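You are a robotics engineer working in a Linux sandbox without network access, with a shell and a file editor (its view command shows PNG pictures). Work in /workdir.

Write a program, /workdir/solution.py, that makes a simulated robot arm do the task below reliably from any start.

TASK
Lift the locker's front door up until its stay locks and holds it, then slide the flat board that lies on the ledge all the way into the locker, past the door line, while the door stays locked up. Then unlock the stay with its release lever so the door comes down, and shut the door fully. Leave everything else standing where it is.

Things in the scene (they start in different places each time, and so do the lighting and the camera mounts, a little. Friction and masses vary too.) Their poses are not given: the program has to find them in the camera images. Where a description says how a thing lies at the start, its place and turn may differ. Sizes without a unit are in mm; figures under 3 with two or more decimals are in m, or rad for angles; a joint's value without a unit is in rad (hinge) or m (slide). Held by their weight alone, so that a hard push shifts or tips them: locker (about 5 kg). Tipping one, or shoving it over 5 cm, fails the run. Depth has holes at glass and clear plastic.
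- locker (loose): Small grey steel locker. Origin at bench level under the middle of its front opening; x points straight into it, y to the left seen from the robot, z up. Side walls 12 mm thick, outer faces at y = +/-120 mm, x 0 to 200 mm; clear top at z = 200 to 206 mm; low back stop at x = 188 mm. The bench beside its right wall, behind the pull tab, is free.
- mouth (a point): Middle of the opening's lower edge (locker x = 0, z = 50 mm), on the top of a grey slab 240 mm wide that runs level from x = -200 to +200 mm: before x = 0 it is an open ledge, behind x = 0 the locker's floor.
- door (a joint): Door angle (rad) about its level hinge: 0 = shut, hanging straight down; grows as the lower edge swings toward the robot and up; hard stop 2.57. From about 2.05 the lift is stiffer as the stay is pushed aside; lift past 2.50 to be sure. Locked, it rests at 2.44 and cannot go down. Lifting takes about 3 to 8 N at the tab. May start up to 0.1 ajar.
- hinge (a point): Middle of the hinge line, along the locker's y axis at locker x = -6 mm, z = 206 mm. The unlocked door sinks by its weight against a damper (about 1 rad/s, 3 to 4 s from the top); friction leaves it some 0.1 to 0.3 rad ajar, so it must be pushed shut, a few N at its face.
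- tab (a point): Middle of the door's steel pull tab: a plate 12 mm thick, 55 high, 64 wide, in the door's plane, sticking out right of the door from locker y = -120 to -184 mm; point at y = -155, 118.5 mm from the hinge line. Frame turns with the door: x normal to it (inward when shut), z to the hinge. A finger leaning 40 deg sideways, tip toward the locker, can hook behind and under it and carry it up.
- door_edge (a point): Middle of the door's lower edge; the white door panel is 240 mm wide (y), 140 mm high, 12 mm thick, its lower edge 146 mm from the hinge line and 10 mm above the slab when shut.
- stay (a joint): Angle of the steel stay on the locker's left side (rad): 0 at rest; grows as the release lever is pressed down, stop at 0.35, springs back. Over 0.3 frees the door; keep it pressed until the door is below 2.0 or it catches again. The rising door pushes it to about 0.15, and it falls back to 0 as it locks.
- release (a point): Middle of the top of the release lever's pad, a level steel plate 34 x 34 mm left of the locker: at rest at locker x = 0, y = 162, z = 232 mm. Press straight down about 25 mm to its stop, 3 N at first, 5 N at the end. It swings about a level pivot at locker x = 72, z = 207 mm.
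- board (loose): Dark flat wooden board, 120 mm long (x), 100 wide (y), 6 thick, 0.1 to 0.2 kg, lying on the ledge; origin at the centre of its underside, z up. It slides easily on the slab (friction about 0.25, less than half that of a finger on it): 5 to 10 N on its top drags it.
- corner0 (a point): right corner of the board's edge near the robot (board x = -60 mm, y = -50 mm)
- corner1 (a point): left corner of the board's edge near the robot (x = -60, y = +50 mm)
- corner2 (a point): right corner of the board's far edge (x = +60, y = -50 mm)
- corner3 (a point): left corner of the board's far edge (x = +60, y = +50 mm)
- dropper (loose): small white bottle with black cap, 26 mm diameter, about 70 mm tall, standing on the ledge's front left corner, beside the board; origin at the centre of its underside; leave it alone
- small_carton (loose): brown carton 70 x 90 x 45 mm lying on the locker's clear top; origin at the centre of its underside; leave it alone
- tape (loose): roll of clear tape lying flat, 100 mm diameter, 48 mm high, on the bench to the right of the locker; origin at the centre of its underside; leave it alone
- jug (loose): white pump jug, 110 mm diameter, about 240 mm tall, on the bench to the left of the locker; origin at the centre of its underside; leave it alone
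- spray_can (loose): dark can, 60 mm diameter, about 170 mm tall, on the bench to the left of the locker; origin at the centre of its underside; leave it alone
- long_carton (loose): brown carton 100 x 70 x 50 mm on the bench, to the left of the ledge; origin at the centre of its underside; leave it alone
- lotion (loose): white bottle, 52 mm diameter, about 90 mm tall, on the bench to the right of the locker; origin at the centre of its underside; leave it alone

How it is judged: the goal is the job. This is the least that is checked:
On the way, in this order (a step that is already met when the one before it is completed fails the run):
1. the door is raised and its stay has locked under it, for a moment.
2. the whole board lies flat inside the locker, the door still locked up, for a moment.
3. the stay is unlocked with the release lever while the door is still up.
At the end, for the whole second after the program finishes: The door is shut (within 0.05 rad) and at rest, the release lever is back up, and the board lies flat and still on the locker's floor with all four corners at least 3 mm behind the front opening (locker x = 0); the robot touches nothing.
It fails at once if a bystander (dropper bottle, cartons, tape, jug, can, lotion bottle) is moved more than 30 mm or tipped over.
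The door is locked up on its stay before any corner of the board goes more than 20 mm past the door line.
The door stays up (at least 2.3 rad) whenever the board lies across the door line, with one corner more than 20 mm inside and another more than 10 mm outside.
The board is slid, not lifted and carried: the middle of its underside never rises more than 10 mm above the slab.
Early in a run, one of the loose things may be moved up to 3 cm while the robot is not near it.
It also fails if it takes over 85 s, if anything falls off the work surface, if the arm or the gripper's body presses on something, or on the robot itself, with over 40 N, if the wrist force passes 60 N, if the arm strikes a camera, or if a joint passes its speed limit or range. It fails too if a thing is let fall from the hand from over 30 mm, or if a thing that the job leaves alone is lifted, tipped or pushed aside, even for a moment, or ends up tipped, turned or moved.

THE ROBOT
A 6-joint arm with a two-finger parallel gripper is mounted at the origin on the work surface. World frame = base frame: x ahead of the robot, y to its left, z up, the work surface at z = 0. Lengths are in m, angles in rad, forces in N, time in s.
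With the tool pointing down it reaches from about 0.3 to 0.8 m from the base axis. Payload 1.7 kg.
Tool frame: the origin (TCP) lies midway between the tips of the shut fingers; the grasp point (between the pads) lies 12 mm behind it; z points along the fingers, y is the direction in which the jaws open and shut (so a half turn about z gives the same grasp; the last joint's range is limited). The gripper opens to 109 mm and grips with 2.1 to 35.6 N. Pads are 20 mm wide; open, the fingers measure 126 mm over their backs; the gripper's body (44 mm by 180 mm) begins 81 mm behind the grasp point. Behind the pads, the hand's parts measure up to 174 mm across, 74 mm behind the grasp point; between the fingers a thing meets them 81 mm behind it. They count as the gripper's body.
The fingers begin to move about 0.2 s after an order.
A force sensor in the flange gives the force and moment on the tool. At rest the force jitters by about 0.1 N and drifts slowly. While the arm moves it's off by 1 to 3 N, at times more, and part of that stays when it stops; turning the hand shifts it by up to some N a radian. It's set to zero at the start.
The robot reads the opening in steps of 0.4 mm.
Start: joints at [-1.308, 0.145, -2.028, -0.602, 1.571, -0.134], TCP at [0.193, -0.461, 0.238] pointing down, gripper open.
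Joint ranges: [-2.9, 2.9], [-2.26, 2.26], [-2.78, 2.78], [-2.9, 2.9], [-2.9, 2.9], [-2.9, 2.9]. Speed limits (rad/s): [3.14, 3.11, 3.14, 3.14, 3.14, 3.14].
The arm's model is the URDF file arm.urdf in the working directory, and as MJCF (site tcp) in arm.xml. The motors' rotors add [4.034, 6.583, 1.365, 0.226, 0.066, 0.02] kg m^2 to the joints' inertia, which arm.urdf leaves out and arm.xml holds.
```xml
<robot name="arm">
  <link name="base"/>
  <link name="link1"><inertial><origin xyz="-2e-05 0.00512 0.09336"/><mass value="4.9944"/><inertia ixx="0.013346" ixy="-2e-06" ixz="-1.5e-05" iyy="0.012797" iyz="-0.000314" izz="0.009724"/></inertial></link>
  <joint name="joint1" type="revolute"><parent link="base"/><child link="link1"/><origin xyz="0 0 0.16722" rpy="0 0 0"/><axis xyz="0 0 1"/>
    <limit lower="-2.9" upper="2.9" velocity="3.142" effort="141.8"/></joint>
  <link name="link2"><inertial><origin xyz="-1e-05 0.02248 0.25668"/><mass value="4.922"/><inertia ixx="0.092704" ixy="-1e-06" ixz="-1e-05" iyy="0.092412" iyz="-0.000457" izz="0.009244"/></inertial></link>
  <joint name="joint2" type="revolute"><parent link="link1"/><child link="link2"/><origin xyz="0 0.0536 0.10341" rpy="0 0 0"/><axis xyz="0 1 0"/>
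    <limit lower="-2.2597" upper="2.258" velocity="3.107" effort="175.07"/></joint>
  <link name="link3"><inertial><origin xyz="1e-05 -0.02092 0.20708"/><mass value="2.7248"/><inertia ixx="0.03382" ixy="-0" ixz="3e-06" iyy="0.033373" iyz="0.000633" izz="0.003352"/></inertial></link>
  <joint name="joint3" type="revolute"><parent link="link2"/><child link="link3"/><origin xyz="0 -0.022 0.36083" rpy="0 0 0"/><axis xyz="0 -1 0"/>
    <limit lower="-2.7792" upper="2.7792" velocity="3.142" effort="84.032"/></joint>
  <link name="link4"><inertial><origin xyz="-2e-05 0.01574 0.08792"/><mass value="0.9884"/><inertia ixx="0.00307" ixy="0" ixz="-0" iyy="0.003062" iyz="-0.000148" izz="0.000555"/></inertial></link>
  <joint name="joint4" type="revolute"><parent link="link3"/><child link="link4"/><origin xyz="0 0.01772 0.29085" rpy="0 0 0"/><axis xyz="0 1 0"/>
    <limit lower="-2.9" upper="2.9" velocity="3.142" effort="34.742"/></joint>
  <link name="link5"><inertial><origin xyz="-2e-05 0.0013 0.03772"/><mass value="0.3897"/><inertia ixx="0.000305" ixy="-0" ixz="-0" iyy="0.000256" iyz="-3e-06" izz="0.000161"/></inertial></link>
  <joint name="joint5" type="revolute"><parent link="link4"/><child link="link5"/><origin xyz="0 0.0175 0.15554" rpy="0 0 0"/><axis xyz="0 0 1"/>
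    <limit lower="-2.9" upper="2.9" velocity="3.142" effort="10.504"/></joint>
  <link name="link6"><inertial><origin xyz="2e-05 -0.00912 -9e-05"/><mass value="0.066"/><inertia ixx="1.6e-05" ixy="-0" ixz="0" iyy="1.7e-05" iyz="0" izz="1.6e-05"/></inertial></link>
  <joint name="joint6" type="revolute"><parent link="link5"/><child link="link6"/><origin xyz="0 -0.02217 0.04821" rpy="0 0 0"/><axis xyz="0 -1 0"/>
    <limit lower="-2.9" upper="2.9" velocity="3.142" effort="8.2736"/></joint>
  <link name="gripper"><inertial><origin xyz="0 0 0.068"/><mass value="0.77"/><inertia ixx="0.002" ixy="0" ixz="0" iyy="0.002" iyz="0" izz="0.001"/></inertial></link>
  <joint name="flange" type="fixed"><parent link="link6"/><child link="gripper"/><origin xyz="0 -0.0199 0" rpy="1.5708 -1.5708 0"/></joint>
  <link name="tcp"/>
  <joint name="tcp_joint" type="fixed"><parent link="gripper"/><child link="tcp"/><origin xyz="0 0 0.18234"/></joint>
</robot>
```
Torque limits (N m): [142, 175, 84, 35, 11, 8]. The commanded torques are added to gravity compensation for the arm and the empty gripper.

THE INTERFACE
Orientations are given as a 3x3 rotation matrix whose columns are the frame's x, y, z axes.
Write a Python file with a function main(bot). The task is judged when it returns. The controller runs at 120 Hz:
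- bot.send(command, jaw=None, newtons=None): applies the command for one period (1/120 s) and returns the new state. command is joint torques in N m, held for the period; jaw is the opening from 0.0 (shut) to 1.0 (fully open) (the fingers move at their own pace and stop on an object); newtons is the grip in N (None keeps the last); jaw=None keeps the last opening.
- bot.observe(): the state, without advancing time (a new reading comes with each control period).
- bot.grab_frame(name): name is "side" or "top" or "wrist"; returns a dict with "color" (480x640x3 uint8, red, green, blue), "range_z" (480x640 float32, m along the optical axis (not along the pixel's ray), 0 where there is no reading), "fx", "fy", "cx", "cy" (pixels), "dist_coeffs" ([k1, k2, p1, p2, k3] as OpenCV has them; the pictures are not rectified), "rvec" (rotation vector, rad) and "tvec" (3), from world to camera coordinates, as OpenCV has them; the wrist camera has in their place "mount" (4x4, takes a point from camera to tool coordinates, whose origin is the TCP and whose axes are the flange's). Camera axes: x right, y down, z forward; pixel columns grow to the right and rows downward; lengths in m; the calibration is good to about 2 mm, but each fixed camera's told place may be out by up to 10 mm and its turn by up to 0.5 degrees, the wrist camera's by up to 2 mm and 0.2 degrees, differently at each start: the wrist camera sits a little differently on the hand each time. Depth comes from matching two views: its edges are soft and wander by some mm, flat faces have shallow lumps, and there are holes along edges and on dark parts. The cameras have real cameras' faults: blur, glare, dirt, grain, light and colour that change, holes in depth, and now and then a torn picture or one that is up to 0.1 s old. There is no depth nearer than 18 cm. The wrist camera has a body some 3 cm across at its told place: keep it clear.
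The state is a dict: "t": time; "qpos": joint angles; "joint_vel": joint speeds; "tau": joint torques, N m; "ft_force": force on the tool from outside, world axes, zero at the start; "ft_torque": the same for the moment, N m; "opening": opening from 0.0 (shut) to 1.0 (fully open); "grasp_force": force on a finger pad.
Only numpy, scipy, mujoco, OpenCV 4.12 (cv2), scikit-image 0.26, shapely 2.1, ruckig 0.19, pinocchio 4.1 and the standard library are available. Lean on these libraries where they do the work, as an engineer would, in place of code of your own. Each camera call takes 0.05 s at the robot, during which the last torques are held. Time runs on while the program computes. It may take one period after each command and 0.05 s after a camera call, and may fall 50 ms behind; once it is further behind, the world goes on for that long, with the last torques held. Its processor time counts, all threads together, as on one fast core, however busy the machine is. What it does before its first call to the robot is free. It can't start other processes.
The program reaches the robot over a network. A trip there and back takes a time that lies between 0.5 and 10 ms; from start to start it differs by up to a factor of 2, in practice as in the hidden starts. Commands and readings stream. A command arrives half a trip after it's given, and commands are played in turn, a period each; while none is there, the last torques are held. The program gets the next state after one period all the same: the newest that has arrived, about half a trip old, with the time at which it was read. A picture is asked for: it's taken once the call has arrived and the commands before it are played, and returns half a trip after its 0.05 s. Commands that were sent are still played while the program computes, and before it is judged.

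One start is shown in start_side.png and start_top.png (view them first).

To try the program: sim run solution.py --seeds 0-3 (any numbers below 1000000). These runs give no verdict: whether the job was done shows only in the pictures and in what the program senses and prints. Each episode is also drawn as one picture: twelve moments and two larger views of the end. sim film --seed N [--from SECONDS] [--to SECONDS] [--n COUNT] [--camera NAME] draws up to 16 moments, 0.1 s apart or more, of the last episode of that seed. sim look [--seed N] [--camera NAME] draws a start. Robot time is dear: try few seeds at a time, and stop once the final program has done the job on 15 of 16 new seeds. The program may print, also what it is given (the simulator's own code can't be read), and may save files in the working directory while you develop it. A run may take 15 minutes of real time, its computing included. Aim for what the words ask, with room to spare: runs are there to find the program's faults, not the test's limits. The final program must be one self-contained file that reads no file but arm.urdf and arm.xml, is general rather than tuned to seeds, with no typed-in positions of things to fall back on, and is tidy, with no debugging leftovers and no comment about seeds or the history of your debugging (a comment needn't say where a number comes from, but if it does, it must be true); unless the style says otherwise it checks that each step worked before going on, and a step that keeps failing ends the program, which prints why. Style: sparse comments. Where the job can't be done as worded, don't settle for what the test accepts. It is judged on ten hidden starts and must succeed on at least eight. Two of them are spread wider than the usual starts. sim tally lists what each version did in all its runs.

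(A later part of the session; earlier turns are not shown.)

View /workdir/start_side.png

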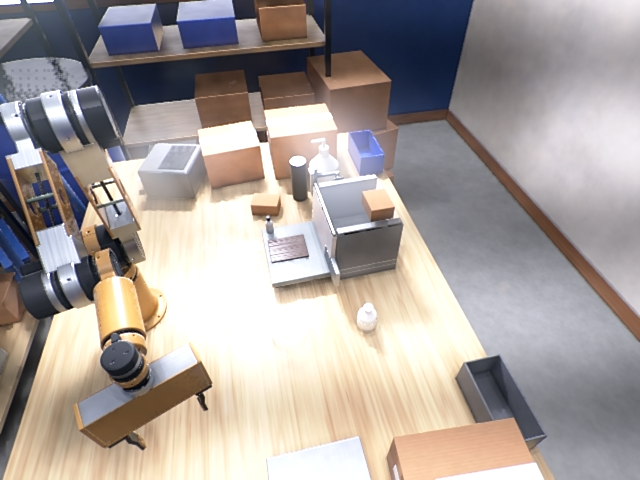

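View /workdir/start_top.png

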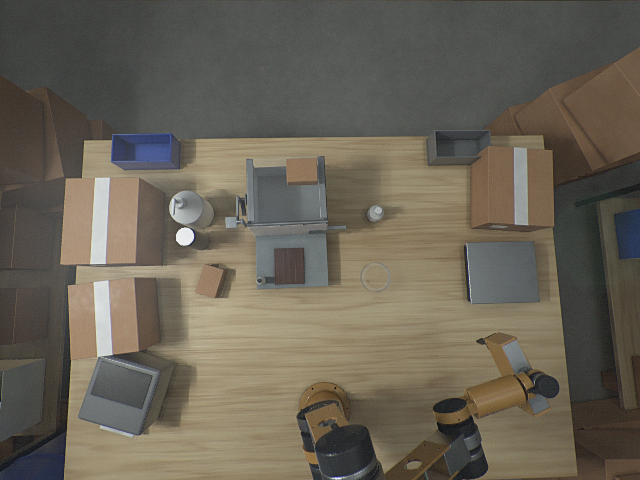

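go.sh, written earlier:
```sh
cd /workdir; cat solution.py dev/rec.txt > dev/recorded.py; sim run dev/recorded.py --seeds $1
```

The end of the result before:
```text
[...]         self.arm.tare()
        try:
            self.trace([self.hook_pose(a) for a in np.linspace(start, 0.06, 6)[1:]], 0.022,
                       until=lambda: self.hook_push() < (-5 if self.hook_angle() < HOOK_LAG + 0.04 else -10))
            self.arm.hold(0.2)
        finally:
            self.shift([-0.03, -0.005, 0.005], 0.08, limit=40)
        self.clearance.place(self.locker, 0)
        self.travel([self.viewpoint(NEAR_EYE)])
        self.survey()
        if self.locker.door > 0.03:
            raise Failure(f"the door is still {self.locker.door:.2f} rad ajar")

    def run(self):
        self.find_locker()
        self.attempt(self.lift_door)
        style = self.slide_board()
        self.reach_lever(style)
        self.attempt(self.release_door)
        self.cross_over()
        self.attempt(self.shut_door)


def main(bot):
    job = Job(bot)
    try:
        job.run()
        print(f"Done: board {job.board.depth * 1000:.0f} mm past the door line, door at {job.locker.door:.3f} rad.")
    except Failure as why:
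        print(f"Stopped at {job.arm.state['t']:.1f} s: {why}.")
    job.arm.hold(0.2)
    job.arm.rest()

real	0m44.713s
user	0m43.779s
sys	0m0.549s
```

```bash
cd /workdir; cat > /tmp/e.py <<'E'
import sys;sys.path.insert(0,'/workdir/dev');from ed import edit
edit('TIME_LIMIT = 82.0','LAST_RETRY = 75.0','TIME_LIMIT - 10','LAST_RETRY',
('        self.color, self.distortion','        depth = frame'),'        K = np.array([[frame["fx"], 0, frame["cx"]], [0, frame["fy"], frame["cy"]], [0, 0, 1]])\n',
'self.K, self.distortion)','K, frame["dist_coeffs"])',
'''    def release_attitude(self):
        return attitude(12, -90, 180)

''','','self.release_attitude()','attitude(*LEVER_ATTITUDE)',
'DRAG_FORCE, DRAG_INSET','LEVER_ATTITUDE = (12, -90, 180)  # hand and camera lean away from the raised door\nDRAG_FORCE, DRAG_INSET',
'''            start = board.centre + board.R @ [-rear, np.clip(0.9 * rear * board.yaw * (1 + 1 / growth), -0.034, 0.034)]
''','''            aside = np.clip(0.9 * rear * board.yaw * (1 + 1 / growth), -0.034, 0.034)
            start = board.centre + board.R @ [-rear, aside]
''',
'''        stays on the robot's side, as far as the last joint's range allows.
''','''        stays on the robot's side, as far as the last joint's range allows. A style is the sign of
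        that joint, the hand's heading, its last tilt and how early it tilts.
''',
'    def cross_over(self):\n','    def cross_over(self):\n        """Return to the right over the sinking door and measure where it has stopped."""\n',
)
E
python /tmp/e.py; sed -i "s/v.K,v.distortion/np.array([[f['fx'],0,f['cx']],[0,f['fy'],f['cy']],[0,0,1]]),f['dist_coeffs']/" dev/ov.py; sh dev/go.sh 6,100,107,118; sim tally | tail -2
```

```text
seed 6: ran (60.39 s, 0.61 s of it while the program computed)
  peaks (forces smoothed over 0.04 s; joint_speed as a share of its limit): {'wrist_N': 12.41, 'joint_speed': 0.63}
  printed:
    2.5 fit_locker [ 0.5973 -0.0696  0.     -0.0494  0.045 ]
    3.8 fit_locker [ 0.5973 -0.0695  0.     -0.0492  0.046 ]
    16.1 door_seen 2.48
    16.5 fit_locker [ 0.597  -0.069   0.     -0.0534  2.44  ]
    16.5 find_board [-0.111  0.013] 0.24 depth -0.181
    16.5 plan_drag (1, 0, 44, 0)
    31.7 find_board [ 0.015 -0.001] 0.05 depth -0.048
    31.7 plan_drag (1, 0, 44, 0.3)
    38.7 find_board [ 0.087 -0.007] -0.02 depth 0.026
    48.5 door_seen 0.94
    52.6 fit_locker [ 0.5967 -0.0689  0.     -0.0544  0.1684]
    58.9 fit_locker [ 0.597  -0.0689  0.     -0.0552  0.0045]
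    Done: board 26 mm past the door line, door at 0.005 rad.
    dev/logs/1799226309.72.pkl
seed 100: ran (56.73 s, 0.63 s of it while the program computed)
  peaks (forces smoothed over 0.04 s; joint_speed as a share of its limit): {'wrist_N': 12.87, 'joint_speed': 0.62}
  printed:
    2.3 fit_locker [ 0.5817  0.1204  0.     -0.1858  0.0236]
    3.8 fit_locker [ 0.5824  0.1202  0.     -0.1855  0.0279]
    16.3 door_seen 2.51
    16.7 fit_locker [ 0.5822  0.1201  0.     -0.1848  2.44  ]
    16.7 find_board [-0.097 -0.007] 0.07 depth -0.160
    16.7 plan_drag (-1, -6, 41, 0.3)
    27.5 find_board [0.015 0.001] 0.09 depth -0.049
    27.5 plan_drag (-1, 12, 41, 0.3)
    34.5 find_board [ 0.087 -0.005] -0.03 depth 0.025
    43.3 door_seen 1.15
    48.4 fit_locker [ 0.5821  0.1203  0.     -0.1876  0.1932]
    55.2 fit_locker [ 0.5827  0.1201  0.     -0.1855  0.0034]
    Done: board 25 mm past the door line, door at 0.003 rad.
    dev/logs/1799226297.53.pkl
seed 107: ran (61.03 s, 0.77 s of it while the program computed)
  peaks (forces smoothed over 0.04 s; joint_speed as a share of its limit): {'wrist_N': 11.85, 'joint_speed': 0.63}
  printed:
    2.5 fit_locker [ 0.601  -0.0649  0.      0.0961  0.0134]
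    3.7 fit_locker [ 0.6014 -0.0652  0.      0.0962  0.0181]
    16.1 door_seen 2.41
    16.6 fit_locker [ 0.601  -0.0643  0.      0.088   2.44  ]
    16.6 find_board [-0.099 -0.035] 0.17 depth -0.167
    16.6 plan_drag (1, -6, 41, 0.3)
    32.0 find_board [ 0.015 -0.009] 0.09 depth -0.049
    32.0 plan_drag (1, -6, 44, 0.3)
    39.0 find_board [ 0.087 -0.015] 0.02 depth 0.026
    48.9 door_seen 0.95
    53.2 fit_locker [ 0.6006 -0.0644  0.      0.0896  0.1733]
    59.4 fit_locker [ 6.01e-01 -6.45e-02  0.00e+00  8.93e-02  5.00e-04]
    Done: board 26 mm past the door line, door at 0.000 rad.
    dev/logs/1799226311.76.pkl
seed 118: ran (55.52 s, 0.72 s of it while the program computed)
  peaks (forces smoothed over 0.04 s; joint_speed as a share of its limit): {'wrist_N': 12.57, 'joint_speed': 0.62}
  printed:
    2.4 fit_locker [ 0.6497 -0.0082  0.     -0.1161  0.0465]
    3.7 fit_locker [ 0.6493 -0.0081  0.     -0.1168  0.0461]
    16.2 door_seen 2.5
    16.7 fit_locker [ 0.6496 -0.0071  0.     -0.1256  2.44  ]
    16.7 find_board [-0.101 -0.039] 0.12 depth -0.167
    16.7 plan_drag (-1, 0, 47, 0.3)
    27.6 find_board [ 0.017 -0.007] 0.14 depth -0.049
    27.6 plan_drag (-1, 0, 47, 0.3)
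    34.7 find_board [ 0.089 -0.011] 0.03 depth 0.027
    43.4 door_seen 0.71
    47.9 fit_locker [ 0.6489 -0.0071  0.     -0.1253  0.1455]
    54.0 fit_locker [ 0.649  -0.0072  0.     -0.1248  0.005 ]
    Done: board 27 mm past the door line, door at 0.005 rad.
    dev/logs/1799226296.45.pkl
seed 6 drawn, picture: /workdir/pics/film_30_6.png
seed 100 drawn, picture: /workdir/pics/film_30_100.png
seed 107 drawn, picture: /workdir/pics/film_30_107.png
seed 118 drawn, picture: /workdir/pics/film_30_118.png
4 run
version 6, dev/recorded.py: 4 runs, on seeds 6,100,107,118; peak wrist force 13 N, highest fall 0 mm, largest shift of a thing to be left alone 2 mm
The program as it stands hasn't run.
```

```bash
cd /workdir; cat solution.py > dev/faultA.py; cat >> dev/faultA.py <<'E'

_tr=Job.trace; _n={}
def _trace(self,poses,speed,**o):
    import sys
    who=sys._getframe(1).f_code.co_name;_n[who]=_n.get(who,0)+1
    if who=='lift_door' and _n[who]==1: poses=poses[:16]
    if who=='lift_door' and _n[who]==2: return False
    if who=='release_door' and _n[who]==1: poses=poses[:2]
    return _tr(self,poses,speed,**o)
Job.trace=_trace
E
cat solution.py > dev/faultB.py; cat >> dev/faultB.py <<'E'

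_tr=Job.trace; _dr=Job.drag; _n={}
def _trace(self,poses,speed,**o):
    import sys
    who=sys._getframe(1).f_code.co_name;_n[who]=_n.get(who,0)+1
    if who=='shut_door' and _n[who]==1: poses=poses[:3]
    return _tr(self,poses,speed,**o)
def _drag(self,path,style):
    _n['d']=_n.get('d',0)+1;print('stroke from depth',self.board.depth)
    return _dr(self,path[:9] if _n['d']==2 else path,style)
Job.trace=_trace;Job.drag=_drag
E
sim run dev/faultA.py --seeds 2; sim run dev/faultB.py --seeds 3
```

```text
seed 2: ran (73.96 s, 0.79 s of it while the program computed)
  peaks (forces smoothed over 0.04 s; joint_speed as a share of its limit): {'wrist_N': 12.07, 'joint_speed': 0.63}
  printed:
    15.4 s: the stay did not lock; trying again
    57.6 s: the door does not come down; trying again
    Done: board 28 mm past the door line, door at 0.000 rad.
seed 2 drawn, picture: /workdir/pics/film_31_2.png
1 run
seed 3: ran (71.94 s, 0.57 s of it while the program computed)
  peaks (forces smoothed over 0.04 s; joint_speed as a share of its limit): {'wrist_N': 11.56, 'joint_speed': 0.62}
  printed:
    stroke from depth -0.182770874064079
    stroke from depth -0.05137473917249748
    stroke from depth -0.003129469022887646
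    64.6 s: the door is still 0.08 rad ajar; trying again
    Done: board 26 mm past the door line, door at 0.006 rad.
seed 3 drawn, picture: /workdir/pics/film_32_3.png
1 run
```

```bash
cd /workdir; sim run solution.py --seeds 2000-2007 | grep -v drawn
```

```text
seed 2000: ran (55.02 s, 0.7 s of it while the program computed)
  peaks (forces smoothed over 0.04 s; joint_speed as a share of its limit): {'wrist_N': 10.82, 'joint_speed': 0.62}
  printed:
    Done: board 25 mm past the door line, door at 0.003 rad.
seed 2001: ran (62.25 s, 0.66 s of it while the program computed)
  peaks (forces smoothed over 0.04 s; joint_speed as a share of its limit): {'wrist_N': 10.79, 'joint_speed': 0.63}
  printed:
    Done: board 21 mm past the door line, door at 0.003 rad.
seed 2002: ran (55.89 s, 0.71 s of it while the program computed)
  peaks (forces smoothed over 0.04 s; joint_speed as a share of its limit): {'wrist_N': 11.99, 'joint_speed': 0.62}
  printed:
    Done: board 26 mm past the door line, door at 0.003 rad.
seed 2003: ran (60.58 s, 0.57 s of it while the program computed)
  peaks (forces smoothed over 0.04 s; joint_speed as a share of its limit): {'wrist_N': 12.47, 'joint_speed': 0.63}
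  printed:
    Done: board 20 mm past the door line, door at 0.006 rad.
seed 2004: ran (60.68 s, 0.62 s of it while the program computed)
  peaks (forces smoothed over 0.04 s; joint_speed as a share of its limit): {'wrist_N': 10.12, 'joint_speed': 0.62}
  printed:
    Done: board 25 mm past the door line, door at 0.003 rad.
seed 2005: ran (61.08 s, 0.57 s of it while the program computed)
  peaks (forces smoothed over 0.04 s; joint_speed as a share of its limit): {'wrist_N': 13.03, 'joint_speed': 0.63}
  printed:
    Done: board 24 mm past the door line, door at 0.003 rad.
seed 2006: ran (55.53 s, 0.59 s of it while the program computed)
  peaks (forces smoothed over 0.04 s; joint_speed as a share of its limit): {'wrist_N': 11.09, 'joint_speed': 0.62}
  printed:
    Done: board 26 mm past the door line, door at 0.005 rad.
seed 2007: ran (60.75 s, 0.55 s of it while the program computed)
  peaks (forces smoothed over 0.04 s; joint_speed as a share of its limit): {'wrist_N': 11.23, 'joint_speed': 0.63}
  printed:
    Done: board 28 mm past the door line, door at 0.003 rad.
8 run
```

```bash
cd /workdir; sim run solution.py --seeds 2008-2015 | grep -v drawn; sim tally; python -c "
import cv2,glob,numpy as np
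ims=[cv2.imread(glob.glob(f'pics/film_*_{s}.png')[0]) for s in range(2000,2016)]
ims=[cv2.resize(np.hstack([i[675:,:600],i[755:1005,730:1063].repeat(9,0).repeat(9,1)[::5,::5][:450,:600]]),(640,240),interpolation=cv2.INTER_AREA) for i in ims]+[np.zeros((240,640,3),'u1')]*2
cv2.imwrite('/tmp/z.png',np.vstack([np.hstack(ims[i:i+3]) for i in range(0,18,3)]))"; sim film --seed 2003 --from 33 --to 40 --n 12 --camera side
```

View /tmp/z.png

```text
seed 2008: ran (56.65 s, 0.7 s of it while the program computed)
  peaks (forces smoothed over 0.04 s; joint_speed as a share of its limit): {'wrist_N': 10.64, 'joint_speed': 0.62}
  printed:
    Done: board 26 mm past the door line, door at 0.001 rad.
seed 2009: ran (60.93 s, 0.67 s of it while the program computed)
  peaks (forces smoothed over 0.04 s; joint_speed as a share of its limit): {'wrist_N': 11.35, 'joint_speed': 0.62}
  printed:
    Done: board 23 mm past the door line, door at 0.005 rad.
seed 2010: ran (60.68 s, 0.63 s of it while the program computed)
  peaks (forces smoothed over 0.04 s; joint_speed as a share of its limit): {'wrist_N': 12.01, 'joint_speed': 0.63}
  printed:
    Done: board 22 mm past the door line, door at 0.005 rad.
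seed 2011: ran (60.33 s, 0.53 s of it while the program computed)
  peaks (forces smoothed over 0.04 s; joint_speed as a share of its limit): {'wrist_N': 14.45, 'joint_speed': 0.62}
  printed:
    Done: board 24 mm past the door line, door at 0.003 rad.
seed 2012: ran (60.98 s, 0.46 s of it while the program computed)
  peaks (forces smoothed over 0.04 s; joint_speed as a share of its limit): {'wrist_N': 12.18, 'joint_speed': 0.63}
  printed:
    Done: board 24 mm past the door line, door at 0.008 rad.
seed 2013: ran (60.59 s, 0.52 s of it while the program computed)
  peaks (forces smoothed over 0.04 s; joint_speed as a share of its limit): {'wrist_N': 13.16, 'joint_speed': 0.63}
  printed:
    Done: board 25 mm past the door line, door at 0.002 rad.
seed 2014: ran (55.41 s, 0.48 s of it while the program computed)
  peaks (forces smoothed over 0.04 s; joint_speed as a share of its limit): {'wrist_N': 11.27, 'joint_speed': 0.63}
  printed:
    Done: board 27 mm past the door line, door at 0.002 rad.
seed 2015: ran (61.1 s, 0.57 s of it while the program computed)
  peaks (forces smoothed over 0.04 s; joint_speed as a share of its limit): {'wrist_N': 12.14, 'joint_speed': 0.63}
  printed:
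    Done: board 16 mm past the door line, door at 0.006 rad.
8 run
version 1, dev/probe0.py: 1 runs, on seeds 0; peak wrist force 0 N, highest fall 0 mm, largest shift of a thing to be left alone 0 mm
version 2, dev/probe1.py: 1 runs, on seeds 1; peak wrist force 4 N, highest fall 0 mm, largest shift of a thing to be left alone 0 mm
version 3, dev/probe2.py: 20 runs, on seeds 100-119; peak wrist force 0 N, highest fall 0 mm, largest shift of a thing to be left alone 0 mm
version 4, dev/recorded.py: 1 runs, on seeds 1; peak wrist force 20 N, highest fall 0 mm, largest shift of a thing to be left alone 2 mm
version 5, dev/recorded.py: 3 runs, on seeds 2-4; peak wrist force 11 N, highest fall 0 mm, largest shift of a thing to be left alone 1 mm
version 6, dev/recorded.py: 4 runs, on seeds 6,100,107,118; peak wrist force 13 N, highest fall 0 mm, largest shift of a thing to be left alone 2 mm
version 7, dev/faultA.py: 1 runs, on seeds 2; peak wrist force 12 N, highest fall 0 mm, largest shift of a thing to be left alone 4 mm
version 8, dev/faultB.py: 1 runs, on seeds 3; peak wrist force 12 N, highest fall 0 mm, largest shift of a thing to be left alone 1 mm
version 9, solution.py as it stands: 16 runs, on seeds 2000-2015; peak wrist force 14 N, highest fall 0 mm, largest shift of a thing to be left alone 2 mm
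picture: /workdir/pics/part_0_2003.png
```

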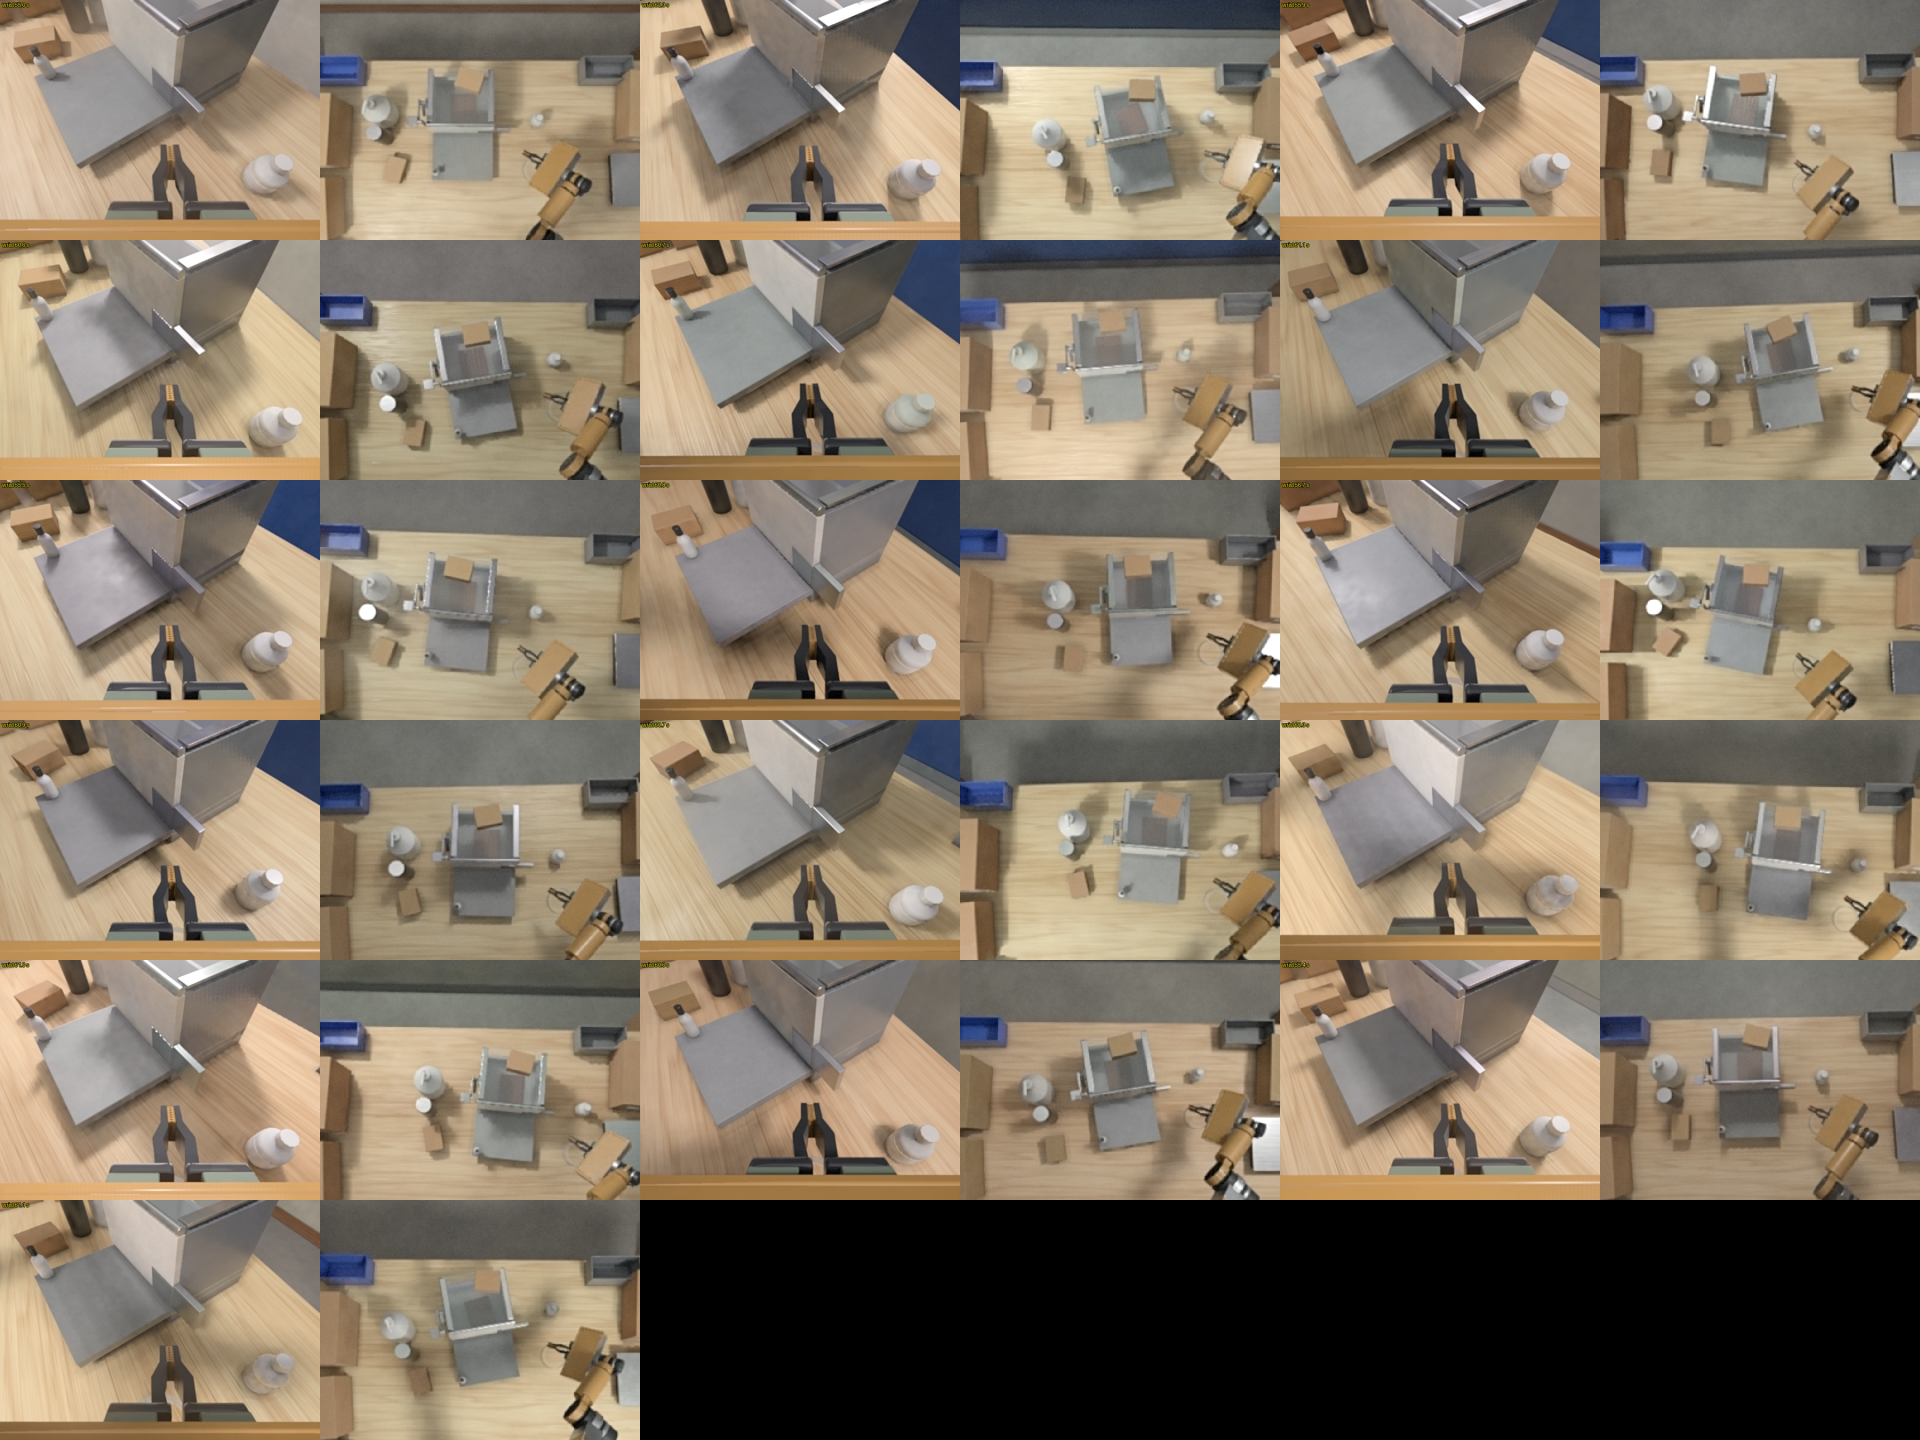

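View /workdir/pics/part_0_2003.png

```bash
cd /workdir; grep -n -i -E "seed|debug|pickle|open\(|print\(" solution.py; sim tally | tail -1
```

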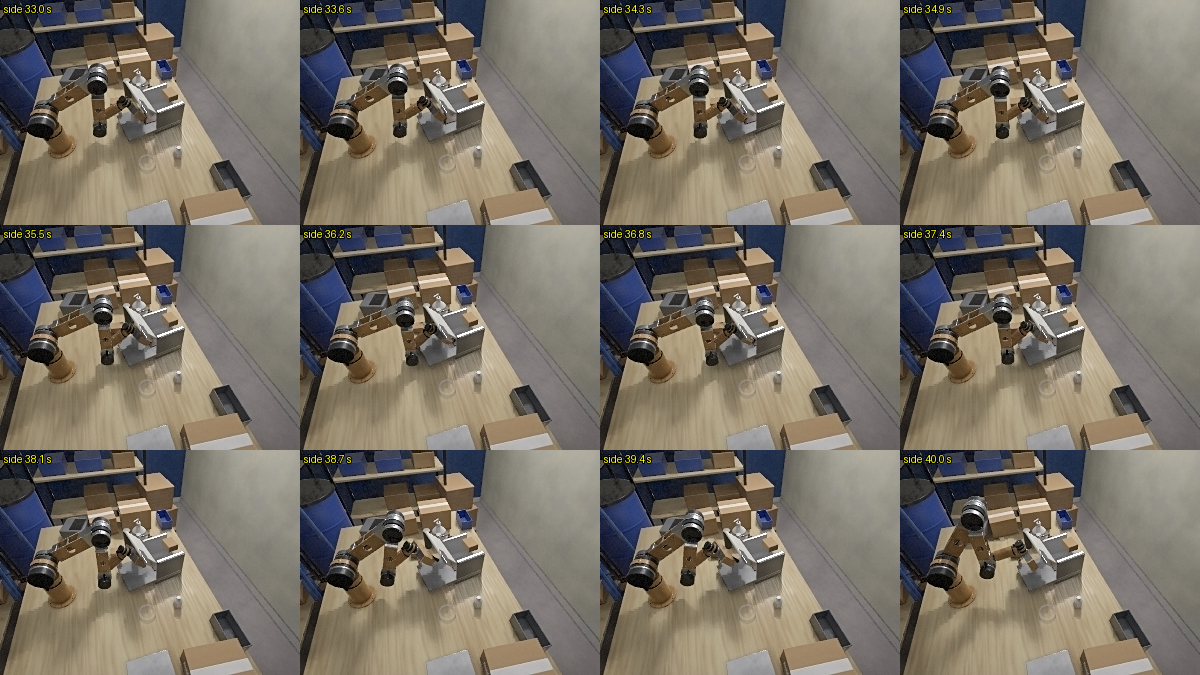

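```text
476:        print(f"{self.arm.state['t']:.1f} s: {text}")
757:        print(f"Done: board {job.board.depth * 1000:.0f} mm past the door line, door at {job.locker.door:.3f} rad.")
759:        print(f"Stopped at {job.arm.state['t']:.1f} s: {why}.")
version 9, solution.py as it stands: 16 runs, on seeds 2000-2015; peak wrist force 14 N, highest fall 0 mm, largest shift of a thing to be left alone 2 mm
```

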